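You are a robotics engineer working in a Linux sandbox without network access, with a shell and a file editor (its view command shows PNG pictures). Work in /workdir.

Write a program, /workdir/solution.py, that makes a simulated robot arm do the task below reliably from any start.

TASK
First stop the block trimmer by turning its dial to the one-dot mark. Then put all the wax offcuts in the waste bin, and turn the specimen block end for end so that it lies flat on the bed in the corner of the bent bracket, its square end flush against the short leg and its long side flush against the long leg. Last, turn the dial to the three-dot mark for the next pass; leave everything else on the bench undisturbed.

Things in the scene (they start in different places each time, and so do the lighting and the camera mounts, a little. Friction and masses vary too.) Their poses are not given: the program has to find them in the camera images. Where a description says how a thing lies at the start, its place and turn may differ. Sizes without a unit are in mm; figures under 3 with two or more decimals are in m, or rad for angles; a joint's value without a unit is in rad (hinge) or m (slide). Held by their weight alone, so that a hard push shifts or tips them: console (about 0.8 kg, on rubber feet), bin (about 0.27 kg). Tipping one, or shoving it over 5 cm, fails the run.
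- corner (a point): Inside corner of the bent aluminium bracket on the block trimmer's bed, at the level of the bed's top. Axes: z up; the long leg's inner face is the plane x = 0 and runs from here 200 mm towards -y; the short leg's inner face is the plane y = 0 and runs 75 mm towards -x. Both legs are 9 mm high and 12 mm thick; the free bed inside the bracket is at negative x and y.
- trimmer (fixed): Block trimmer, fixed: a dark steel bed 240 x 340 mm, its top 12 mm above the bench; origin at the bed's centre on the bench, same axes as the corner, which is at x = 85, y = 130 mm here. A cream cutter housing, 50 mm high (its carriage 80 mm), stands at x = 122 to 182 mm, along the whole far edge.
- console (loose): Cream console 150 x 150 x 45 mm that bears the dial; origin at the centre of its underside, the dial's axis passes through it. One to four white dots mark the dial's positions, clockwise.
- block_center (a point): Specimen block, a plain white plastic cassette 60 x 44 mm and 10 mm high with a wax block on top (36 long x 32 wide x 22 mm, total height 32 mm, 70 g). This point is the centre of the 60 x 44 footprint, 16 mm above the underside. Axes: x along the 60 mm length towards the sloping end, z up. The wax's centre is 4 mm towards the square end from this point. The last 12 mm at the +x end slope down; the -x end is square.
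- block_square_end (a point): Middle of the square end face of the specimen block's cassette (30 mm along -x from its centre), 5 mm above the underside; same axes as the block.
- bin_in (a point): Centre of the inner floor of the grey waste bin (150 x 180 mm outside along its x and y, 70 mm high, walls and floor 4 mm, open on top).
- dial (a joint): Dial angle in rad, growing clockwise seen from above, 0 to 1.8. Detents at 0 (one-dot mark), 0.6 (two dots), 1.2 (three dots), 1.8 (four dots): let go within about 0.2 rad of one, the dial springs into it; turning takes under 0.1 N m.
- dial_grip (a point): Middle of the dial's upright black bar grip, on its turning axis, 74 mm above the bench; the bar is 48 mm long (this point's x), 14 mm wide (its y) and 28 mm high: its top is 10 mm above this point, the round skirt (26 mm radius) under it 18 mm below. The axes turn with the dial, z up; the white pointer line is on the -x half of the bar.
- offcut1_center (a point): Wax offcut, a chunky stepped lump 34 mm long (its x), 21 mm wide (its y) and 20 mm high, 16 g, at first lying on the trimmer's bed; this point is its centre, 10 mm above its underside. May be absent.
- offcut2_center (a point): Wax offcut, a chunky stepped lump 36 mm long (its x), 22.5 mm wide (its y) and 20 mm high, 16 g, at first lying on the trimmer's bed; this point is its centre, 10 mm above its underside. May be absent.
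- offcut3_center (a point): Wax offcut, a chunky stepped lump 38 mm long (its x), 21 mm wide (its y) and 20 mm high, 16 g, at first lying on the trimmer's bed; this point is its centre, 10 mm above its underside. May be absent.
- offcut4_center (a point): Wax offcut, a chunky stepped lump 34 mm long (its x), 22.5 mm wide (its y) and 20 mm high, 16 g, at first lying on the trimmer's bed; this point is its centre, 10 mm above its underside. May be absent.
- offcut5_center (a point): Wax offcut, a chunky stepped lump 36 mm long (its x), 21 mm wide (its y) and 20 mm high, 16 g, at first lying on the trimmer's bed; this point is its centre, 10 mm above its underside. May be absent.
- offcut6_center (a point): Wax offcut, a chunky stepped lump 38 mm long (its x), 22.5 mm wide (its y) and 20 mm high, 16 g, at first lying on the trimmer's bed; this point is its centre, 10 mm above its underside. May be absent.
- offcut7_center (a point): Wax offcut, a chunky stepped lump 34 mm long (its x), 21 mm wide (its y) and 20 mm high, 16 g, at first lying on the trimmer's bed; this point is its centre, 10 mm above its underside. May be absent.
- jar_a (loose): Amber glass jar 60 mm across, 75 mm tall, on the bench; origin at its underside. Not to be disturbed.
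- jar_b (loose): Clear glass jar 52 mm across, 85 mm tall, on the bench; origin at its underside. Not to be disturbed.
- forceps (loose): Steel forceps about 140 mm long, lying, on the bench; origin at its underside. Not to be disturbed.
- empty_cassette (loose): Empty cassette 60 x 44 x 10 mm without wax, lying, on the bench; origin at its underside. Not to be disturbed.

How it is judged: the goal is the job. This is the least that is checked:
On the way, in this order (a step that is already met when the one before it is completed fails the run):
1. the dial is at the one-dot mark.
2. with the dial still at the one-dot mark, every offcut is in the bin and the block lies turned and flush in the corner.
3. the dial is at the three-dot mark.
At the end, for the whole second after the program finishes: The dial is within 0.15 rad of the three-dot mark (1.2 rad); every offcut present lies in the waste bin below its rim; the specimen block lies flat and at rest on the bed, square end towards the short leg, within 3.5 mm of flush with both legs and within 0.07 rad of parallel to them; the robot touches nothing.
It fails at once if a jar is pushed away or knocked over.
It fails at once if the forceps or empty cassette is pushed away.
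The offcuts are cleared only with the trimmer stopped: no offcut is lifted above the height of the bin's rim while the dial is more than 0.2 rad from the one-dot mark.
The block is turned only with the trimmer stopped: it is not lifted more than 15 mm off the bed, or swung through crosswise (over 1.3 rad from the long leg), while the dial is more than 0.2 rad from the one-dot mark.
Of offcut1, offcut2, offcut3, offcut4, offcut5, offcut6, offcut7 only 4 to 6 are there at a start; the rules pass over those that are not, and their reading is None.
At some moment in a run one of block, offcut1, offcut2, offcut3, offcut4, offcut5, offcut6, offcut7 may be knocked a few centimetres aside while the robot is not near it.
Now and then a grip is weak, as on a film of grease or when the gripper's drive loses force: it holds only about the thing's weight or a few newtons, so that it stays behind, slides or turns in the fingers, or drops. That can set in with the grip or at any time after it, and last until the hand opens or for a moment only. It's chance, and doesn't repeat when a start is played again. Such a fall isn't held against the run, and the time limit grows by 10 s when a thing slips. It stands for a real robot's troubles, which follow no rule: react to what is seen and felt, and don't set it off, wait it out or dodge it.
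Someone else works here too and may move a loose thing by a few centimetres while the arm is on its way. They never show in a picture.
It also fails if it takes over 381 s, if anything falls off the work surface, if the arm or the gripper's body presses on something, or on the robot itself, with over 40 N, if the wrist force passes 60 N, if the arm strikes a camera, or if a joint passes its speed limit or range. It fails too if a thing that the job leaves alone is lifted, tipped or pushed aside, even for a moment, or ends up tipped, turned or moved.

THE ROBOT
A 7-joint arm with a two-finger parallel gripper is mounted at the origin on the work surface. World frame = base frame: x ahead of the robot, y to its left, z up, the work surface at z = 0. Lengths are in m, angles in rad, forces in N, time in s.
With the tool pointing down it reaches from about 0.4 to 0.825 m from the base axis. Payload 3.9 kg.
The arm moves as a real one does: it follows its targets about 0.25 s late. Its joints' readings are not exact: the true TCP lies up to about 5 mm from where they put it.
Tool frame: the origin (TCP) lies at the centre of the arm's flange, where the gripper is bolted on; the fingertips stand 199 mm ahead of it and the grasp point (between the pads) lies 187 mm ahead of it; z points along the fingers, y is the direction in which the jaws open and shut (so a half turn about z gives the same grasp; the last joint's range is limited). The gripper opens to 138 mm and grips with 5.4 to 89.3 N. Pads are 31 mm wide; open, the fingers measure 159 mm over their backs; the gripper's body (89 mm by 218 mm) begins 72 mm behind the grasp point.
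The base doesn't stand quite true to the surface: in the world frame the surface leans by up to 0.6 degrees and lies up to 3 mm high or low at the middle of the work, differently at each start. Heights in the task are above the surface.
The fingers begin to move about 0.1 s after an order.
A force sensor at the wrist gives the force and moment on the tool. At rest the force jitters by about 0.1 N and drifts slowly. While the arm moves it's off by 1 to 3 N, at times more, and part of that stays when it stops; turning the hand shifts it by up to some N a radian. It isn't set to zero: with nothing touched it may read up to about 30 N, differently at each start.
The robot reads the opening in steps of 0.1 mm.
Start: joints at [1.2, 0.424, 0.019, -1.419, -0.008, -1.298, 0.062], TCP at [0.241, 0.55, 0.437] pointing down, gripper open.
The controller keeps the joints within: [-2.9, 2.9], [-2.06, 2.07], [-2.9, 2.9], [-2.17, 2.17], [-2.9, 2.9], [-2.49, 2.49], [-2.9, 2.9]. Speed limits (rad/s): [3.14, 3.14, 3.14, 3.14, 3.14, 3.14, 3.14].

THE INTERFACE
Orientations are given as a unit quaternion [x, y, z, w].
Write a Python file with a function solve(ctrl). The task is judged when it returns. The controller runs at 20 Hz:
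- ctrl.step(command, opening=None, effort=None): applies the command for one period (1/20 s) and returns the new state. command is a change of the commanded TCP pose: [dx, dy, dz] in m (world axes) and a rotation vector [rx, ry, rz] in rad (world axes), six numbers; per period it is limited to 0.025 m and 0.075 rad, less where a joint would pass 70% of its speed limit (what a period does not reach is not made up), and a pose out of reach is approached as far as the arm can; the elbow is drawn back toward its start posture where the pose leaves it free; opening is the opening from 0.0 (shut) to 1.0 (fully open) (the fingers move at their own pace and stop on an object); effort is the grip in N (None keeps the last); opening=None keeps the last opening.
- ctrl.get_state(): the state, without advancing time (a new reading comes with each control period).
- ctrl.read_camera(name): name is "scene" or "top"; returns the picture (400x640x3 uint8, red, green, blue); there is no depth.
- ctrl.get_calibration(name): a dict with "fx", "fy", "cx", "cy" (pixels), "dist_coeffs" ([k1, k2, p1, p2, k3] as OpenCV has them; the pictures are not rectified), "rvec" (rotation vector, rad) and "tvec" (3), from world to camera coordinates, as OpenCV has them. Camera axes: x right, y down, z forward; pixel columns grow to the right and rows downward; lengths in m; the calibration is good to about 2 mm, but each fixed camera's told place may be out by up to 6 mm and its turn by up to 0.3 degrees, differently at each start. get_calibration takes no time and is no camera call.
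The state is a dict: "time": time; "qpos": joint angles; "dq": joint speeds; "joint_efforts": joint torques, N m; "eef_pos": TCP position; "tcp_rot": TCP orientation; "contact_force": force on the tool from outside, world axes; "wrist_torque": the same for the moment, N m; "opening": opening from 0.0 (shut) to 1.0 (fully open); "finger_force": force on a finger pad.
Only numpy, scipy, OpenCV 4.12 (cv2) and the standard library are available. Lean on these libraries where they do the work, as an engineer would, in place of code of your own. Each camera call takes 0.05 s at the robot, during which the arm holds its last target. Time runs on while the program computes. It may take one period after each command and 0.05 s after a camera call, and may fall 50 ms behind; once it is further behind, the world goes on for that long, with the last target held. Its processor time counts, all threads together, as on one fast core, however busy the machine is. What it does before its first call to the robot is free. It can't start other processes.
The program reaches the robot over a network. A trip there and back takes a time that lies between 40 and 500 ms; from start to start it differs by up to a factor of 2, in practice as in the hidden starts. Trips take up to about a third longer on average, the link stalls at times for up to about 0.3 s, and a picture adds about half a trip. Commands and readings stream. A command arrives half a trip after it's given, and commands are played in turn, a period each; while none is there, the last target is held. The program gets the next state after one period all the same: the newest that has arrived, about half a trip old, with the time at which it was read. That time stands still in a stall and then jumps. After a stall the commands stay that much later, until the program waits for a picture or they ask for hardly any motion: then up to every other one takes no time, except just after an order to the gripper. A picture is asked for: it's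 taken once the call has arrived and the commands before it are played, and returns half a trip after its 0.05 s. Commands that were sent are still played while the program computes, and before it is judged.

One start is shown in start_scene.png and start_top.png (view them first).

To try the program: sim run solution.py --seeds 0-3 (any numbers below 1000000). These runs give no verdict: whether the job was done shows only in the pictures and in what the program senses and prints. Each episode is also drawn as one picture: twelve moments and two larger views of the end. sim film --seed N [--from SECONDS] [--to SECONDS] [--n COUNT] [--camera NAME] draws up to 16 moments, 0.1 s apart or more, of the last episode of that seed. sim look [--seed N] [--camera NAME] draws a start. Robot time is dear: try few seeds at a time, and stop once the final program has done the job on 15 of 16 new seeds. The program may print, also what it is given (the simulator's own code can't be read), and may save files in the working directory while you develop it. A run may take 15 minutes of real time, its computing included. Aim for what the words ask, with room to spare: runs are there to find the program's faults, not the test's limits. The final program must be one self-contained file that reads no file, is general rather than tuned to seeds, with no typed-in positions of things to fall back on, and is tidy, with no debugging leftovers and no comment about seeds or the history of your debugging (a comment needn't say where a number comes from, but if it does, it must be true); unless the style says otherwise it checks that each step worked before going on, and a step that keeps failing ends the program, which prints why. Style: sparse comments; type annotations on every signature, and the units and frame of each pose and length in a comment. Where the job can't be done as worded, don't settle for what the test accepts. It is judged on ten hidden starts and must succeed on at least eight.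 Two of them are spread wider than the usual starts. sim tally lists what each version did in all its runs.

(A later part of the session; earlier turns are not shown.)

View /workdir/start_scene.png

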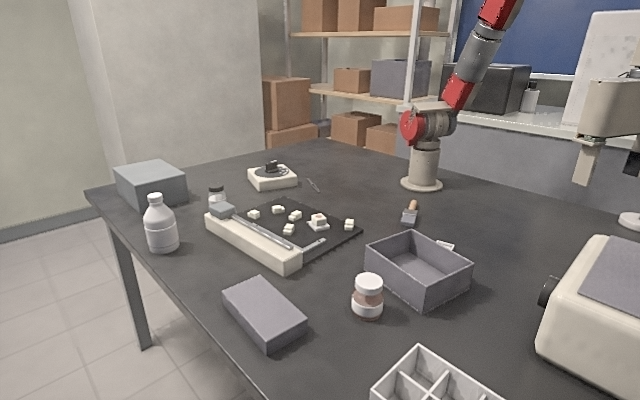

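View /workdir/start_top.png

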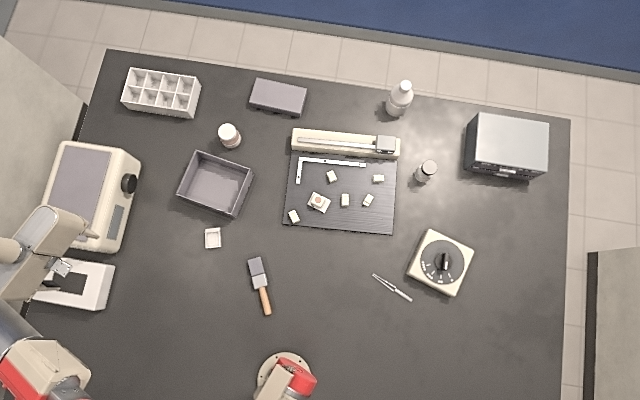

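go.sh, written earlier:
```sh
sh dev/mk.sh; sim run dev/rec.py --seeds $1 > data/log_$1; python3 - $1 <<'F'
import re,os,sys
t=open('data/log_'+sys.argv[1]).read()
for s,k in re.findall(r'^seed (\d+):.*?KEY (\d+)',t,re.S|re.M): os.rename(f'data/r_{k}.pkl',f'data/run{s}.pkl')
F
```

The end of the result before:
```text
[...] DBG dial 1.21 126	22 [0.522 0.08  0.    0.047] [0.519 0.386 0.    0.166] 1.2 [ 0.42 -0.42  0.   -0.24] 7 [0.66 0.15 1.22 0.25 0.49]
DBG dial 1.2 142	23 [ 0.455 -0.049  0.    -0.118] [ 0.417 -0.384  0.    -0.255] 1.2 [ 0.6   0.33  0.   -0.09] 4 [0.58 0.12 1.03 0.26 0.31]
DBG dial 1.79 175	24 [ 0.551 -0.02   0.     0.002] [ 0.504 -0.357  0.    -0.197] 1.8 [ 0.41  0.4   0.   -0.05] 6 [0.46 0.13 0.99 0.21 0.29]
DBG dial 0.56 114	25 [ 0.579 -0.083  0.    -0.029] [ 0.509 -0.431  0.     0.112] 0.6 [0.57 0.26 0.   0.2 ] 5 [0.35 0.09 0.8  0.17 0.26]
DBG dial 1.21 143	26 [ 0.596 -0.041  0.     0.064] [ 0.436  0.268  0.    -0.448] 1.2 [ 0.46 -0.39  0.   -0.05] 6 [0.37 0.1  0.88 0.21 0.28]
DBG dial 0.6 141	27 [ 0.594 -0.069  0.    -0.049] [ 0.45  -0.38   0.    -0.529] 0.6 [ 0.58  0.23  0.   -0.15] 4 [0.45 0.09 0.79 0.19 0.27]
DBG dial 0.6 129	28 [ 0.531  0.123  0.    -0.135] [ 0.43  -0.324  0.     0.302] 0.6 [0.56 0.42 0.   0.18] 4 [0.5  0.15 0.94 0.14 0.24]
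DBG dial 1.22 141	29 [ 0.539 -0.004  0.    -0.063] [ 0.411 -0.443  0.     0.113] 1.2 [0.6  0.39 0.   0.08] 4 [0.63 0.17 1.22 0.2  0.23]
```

View /workdir/pics/p2.png

```bash
cd /workdir; time sh dev/go.sh 3; cat data/log_3
```

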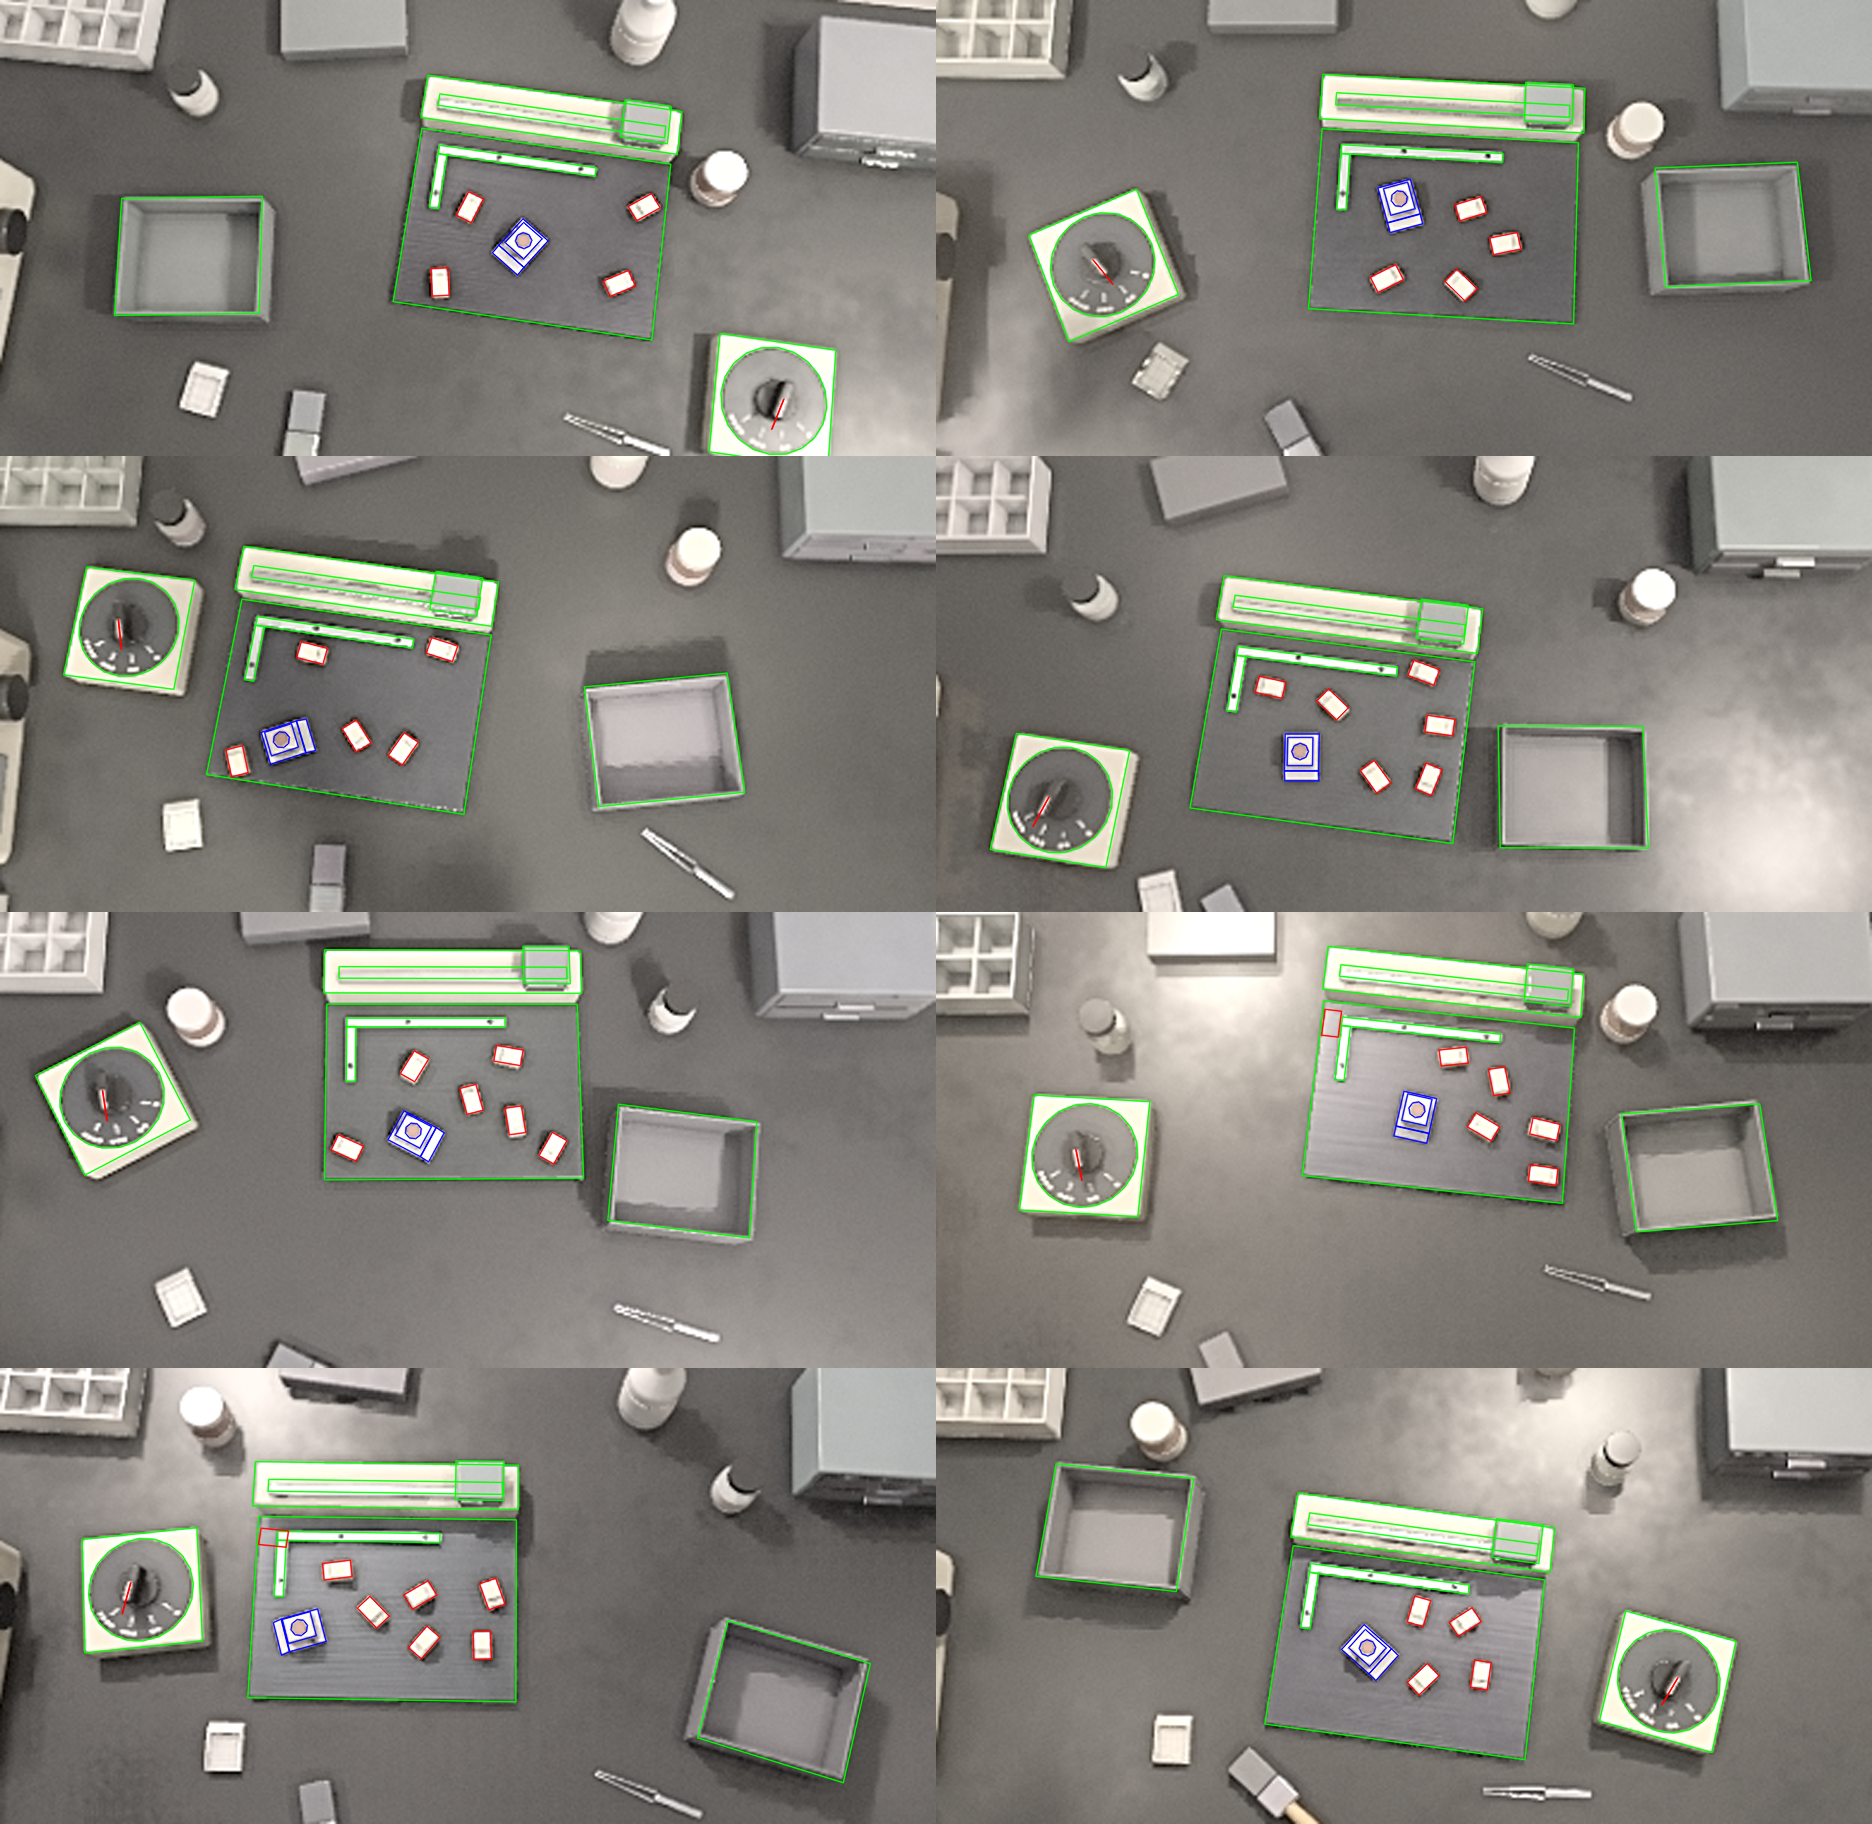

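```text
seed 3: ran (232.32 s, 6.28 s of it while the program computed)
  peaks (forces smoothed over 0.04 s; joint_speed as a share of its limit): {'wrist_N': 24.16, 'joint_speed': 0.67}; upsets: ['bin was moved 25 mm at 3.3 s', 'offcut7 knocked at 34.5 s']
  printed:
    KEY 24508
    DBG delay 0.27834000000000003
    DBG trim [-0.6  0.9 -0.7] [-0.003 -0.005  0.005] [ 0.91  0.89 -0.4  -1.26 -0.33 -1.52  2.25] 7.3
    DBG fingers [ 0.   -1.25] [ 1.41 -0.8 ] 0.33 0.21
    DBG fingers [ 2.5 -7.5] [  6.77 -10.65] 0.73 0.28
    DBG trim [-0.   0.2  0.1] [-0.  0. -0.] [ 0.62  0.56 -0.48 -1.96 -0.67 -0.96  2.23] 12.6
    DBG fingers [1.25 1.25] [0.36 0.84] 0.52 0.19
    DBG fingers [-1.25 -7.5 ] [-0.29 -8.65] 0.72 0.29
    DBG trim [ 0.3 -0.3  0.1] [-0.001 -0.001  0.001] [ 0.8   0.53 -0.36 -1.96 -0.58 -1.15  2.38] 16.7
    DBG fingers [0. 0.] [-0.32 -0.32] 0.39 0.2
    DBG fingers [ 1.25 -5.  ] [ 1.16 -4.56] 0.63 0.35
    DBG trimmer [ 0.5364  0.0267 -0.0046  0.0253]
    DBG bin 1.58 [ 0.486  0.391 -0.005  0.009]
    DBG block 13.812751 [0.467, 0.68]
    DBG survey console [ 0.5326 -0.3324 -0.0046 -0.3869] block [0.5077 0.0839 0.0074 2.4504] offcuts 5
    DBG dial 0.6 129
    DBG trim [  5.3 -25.3   2.5] [0.034 0.035 0.069] [-0.53  0.5   0.08 -1.58 -0.07 -1.02 -0.27] 24.2
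    DBG likeness [0.99]
    DBG trim [ 0.3 -0.2  0.4] [-0.    -0.001  0.   ] [-0.54  0.6   0.05 -1.55 -0.04 -1.   -0.39] 26.9
    DBG dial gap 0.013980549498473615 [0.  0.1 0.5]
    DBG dial gap 0.013980549498473615 [-2.1  6.4 18.9]
    DBG bin 1.59 [ 0.474  0.412 -0.005  0.009]
    DBG block 13.703083 [0.469, 0.679]
    DBG survey console [ 0.5321 -0.334  -0.0046 -0.3846] block [0.5078 0.0839 0.0074 2.4588] offcuts 5
    DBG dial -0.02 142
    DBG grasp Grasp(tip=array([0.46121457, 0.1617858 , 0.01443067]), yaw=np.float64(-0.5855124411553645), gap=0.044, merit=0.007799999999999998) [0.461 0.162 0.007 2.556]
    DBG trim [-0.4  0.3 -0.3] [0.001 0.    0.   ] [ 0.54  0.43 -0.18 -1.9   0.1  -0.82  0.9 ] 45.3
    DBG likeness [0.76]
    DBG trim [ 0.1 -0.2 -0. ] [-0.002 -0.     0.001] [ 0.51  0.49 -0.14 -1.94  0.1  -0.72  0.9 ] 47.4
    DBG gap 0.022424247710423024
    DBG likeness [0.85]
    DBG bin 1.59 [ 0.474  0.412 -0.005  0.009]
    DBG block 13.74272 [0.465, 0.675]
    DBG survey console [ 0.5321 -0.334  -0.0046 -0.3846] block [0.5078 0.0839 0.0074 2.4581] offcuts 4
    DBG dial -0.02 141
    DBG grasp Grasp(tip=array([ 0.4792011 , -0.04473643,  0.01443067]), yaw=np.float64(-0.6312618858490282), gap=0.044, merit=0.007799999999999998) [ 0.479 -0.045  0.007  2.51 ]
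    DBG trim [-0.2  0.2  2. ] [ 0.002 -0.004 -0.001] [ 0.15  0.43 -0.22 -1.92  0.12 -0.81  0.49] 68.8
    DBG likeness [0.8]
    DBG trim [ 0.1 -0.2 -1.9] [-0.002  0.004  0.001] [ 0.1   0.48 -0.17 -1.96  0.12 -0.71  0.49] 71.0
    DBG gap 0.022424247710423024
    DBG likeness [0.81]
    DBG bin 1.58 [ 0.474  0.412 -0.005  0.009]
    DBG block 13.6821785 [0.465, 0.676]
    DBG survey console [ 0.5321 -0.334  -0.0046 -0.3845] block [0.5078 0.0839 0.0074 2.4587] offcuts 3
    DBG dial -0.02 140
    DBG grasp Grasp(tip=array([ 0.56977088, -0.02566206,  0.01443067]), yaw=np.float64(0.4790294900253608), gap=0.044, merit=0.007799999999999998) [ 0.57  -0.026  0.007  0.479]
    DBG trim [-0.   0.2  0.1] [ 0.     0.001 -0.001] [ 0.06  0.54 -0.07 -1.7   0.05 -0.9  -0.51] 93.6
    DBG likeness [0.82]
    DBG trim [-0.   0.  -0.4] [ 0.     0.001 -0.   ] [ 0.05  0.59 -0.05 -1.74  0.04 -0.81 -0.5 ] 95.8
    DBG gap 0.02090161360662887
    DBG likeness [0.86]
    DBG bin 1.58 [ 0.474  0.412 -0.005  0.009]
    DBG block 13.553188 [0.465, 0.675]
    DBG survey console [ 0.5321 -0.334  -0.0046 -0.3846] block [0.5078 0.084  0.0074 2.4599] offcuts 2
    DBG dial -0.02 141
    DBG grasp Grasp(tip=array([ 0.60969547, -0.10435948,  0.01443067]), yaw=np.float64(-1.3630446268744034), gap=0.044, merit=0.007799999999999998) [ 0.61  -0.104  0.007  1.779]
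    DBG trim [ 0.  -0.   0.2] [-0. -0. -0.] [-0.01  0.64 -0.17 -1.54  0.12 -0.97  1.15] 115.5
    DBG likeness [0.73]
    DBG trim [0.  0.  2.4] [-0.    -0.004  0.   ] [-0.07  0.67 -0.07 -1.59  0.05 -0.89  1.2 ] 118.4
    DBG gap 0.022424247710423024
    DBG likeness [0.82]
    DBG bin 1.57 [ 0.474  0.412 -0.005  0.009]
    DBG block 13.590529 [0.466, 0.676]
    DBG survey console [ 0.5321 -0.334  -0.0046 -0.3845] block [0.5078 0.0839 0.0074 2.4586] offcuts 1
    DBG dial -0.02 140
    DBG grasp Grasp(tip=array([0.56498354, 0.14477146, 0.01943067]), yaw=np.float64(-0.009102127006418492), gap=0.044, merit=0.003799999999999998) [ 0.565  0.145  0.007 -0.009]
    DBG trim [-0.1 -0.  -1.2] [-0.003 -0.001  0.   ] [ 0.36  0.56 -0.07 -1.66  0.05 -0.92  0.27] 139.5
    DBG likeness [0.73]
    DBG trim [ 0.   0.  -1.4] [-0.001  0.002 -0.   ] [ 0.34  0.6  -0.05 -1.7   0.04 -0.83  0.28] 141.5
    DBG gap 0.020763192324465767
    The offcut stayed behind.
    DBG bin 1.57 [ 0.474  0.412 -0.005  0.009]
    DBG block 14.004171 [0.467, 0.676]
    DBG survey console [ 0.5321 -0.334  -0.0046 -0.3845] block [0.5078 0.084  0.0074 2.4592] offcuts 1
    DBG dial -0.02 141
    DBG grasp Grasp(tip=array([0.56329601, 0.13946439, 0.01943067]), yaw=np.float64(0.014336718928838893), gap=0.044, merit=0.003799999999999998) [0.563 0.139 0.007 0.014]
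    DBG trim [-0.  -0.   2.4] [ 0.001 -0.004  0.   ] [ 0.36  0.56 -0.08 -1.67  0.05 -0.92  0.24] 154.5
    DBG likeness [0.77]
    DBG trim [ 0.1  0.  -2.3] [-0.001  0.004 -0.   ] [ 0.33  0.6  -0.05 -1.71  0.04 -0.83  0.25] 156.6
    DBG gap 0.020763192324465767
    DBG likeness [0.88]
    DBG bin 1.57 [ 0.474  0.412 -0.005  0.009]
    DBG block 13.771284 [0.467, 0.676]
    DBG survey console [ 0.5321 -0.334  -0.0046 -0.3845] block [0.5077 0.0839 0.0074 2.4531] offcuts 0
    DBG dial -0.02 141
    DBG gaps 149.3 108.4 -2.285
    DBG trim [0.  0.  0.1] [ 0. -0.  0.] [ 0.38  0.48 -0.21 -1.82  0.13 -0.85  0.79] 176.5
    DBG likeness [0.7]
    DBG trim [ 0. -0.  0.] [ 0. -0. -0.] [ 0.31  0.51 -0.12 -1.86  0.08 -0.78  0.84] 179.5
    DBG gap 0.03211373746184038
    DBG trim [ 0.1 -0.  -0.1] [ 0.    -0.001 -0.   ] [ 0.18  0.61  0.12 -1.69 -0.09 -0.85 -1.26] 192.3
    DBG felt [ 0.  0. -1.] 4.9 cmd 9.1 reached 4.6 of 11.0
    DBG felt [1. 0. 0.] 4.6 cmd 16.0 reached 9.4 of 16.0
    DBG bin 1.57 [ 0.474  0.412 -0.005  0.009]
    DBG block 12.892303 [0.373, 0.485]
    DBG survey console [ 0.5321 -0.334  -0.0046 -0.3845] block [0.5967 0.1282 0.0074 4.7366] offcuts 0
    DBG dial -0.02 140
    DBG gaps 0.2 0.1 -0.001
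    DBG gaps 0.2 0.1 -0.001
    DBG trim [-0.   0.1 -0. ] [0. 0. 0.] [-0.46  0.57 -0.08 -1.47  0.05 -1.11 -1.06] 213.9
    DBG likeness [0.99]
    DBG trim [-0.1 -0.1 -0.2] [ 0.  0. -0.] [-0.49  0.61 -0.04 -1.53  0.02 -1.   -1.04] 216.1
    DBG dial gap 0.013980549498473615 [-0.1  0.9  0.8]
    DBG dial gap 0.013980549498473615 [-1.7  6.8 21.9]
    DBG bin 1.57 [ 0.474  0.412 -0.005  0.009]
    DBG block 13.091946 [0.376, 0.489]
    DBG survey console [ 0.5323 -0.3343 -0.0046 -0.3839] block [0.5967 0.1282 0.0074 4.7359] offcuts 0
    DBG dial 1.2 143
    DBG gaps 0.2 0.2 -0.002
    Done: offcuts binned, block in the corner, dial at three dots.
seed 3 drawn, picture: /workdir/pics/film_33_3.png
1 run

real	4m29.247s
user	0m0.074s
sys	0m0.028s
```

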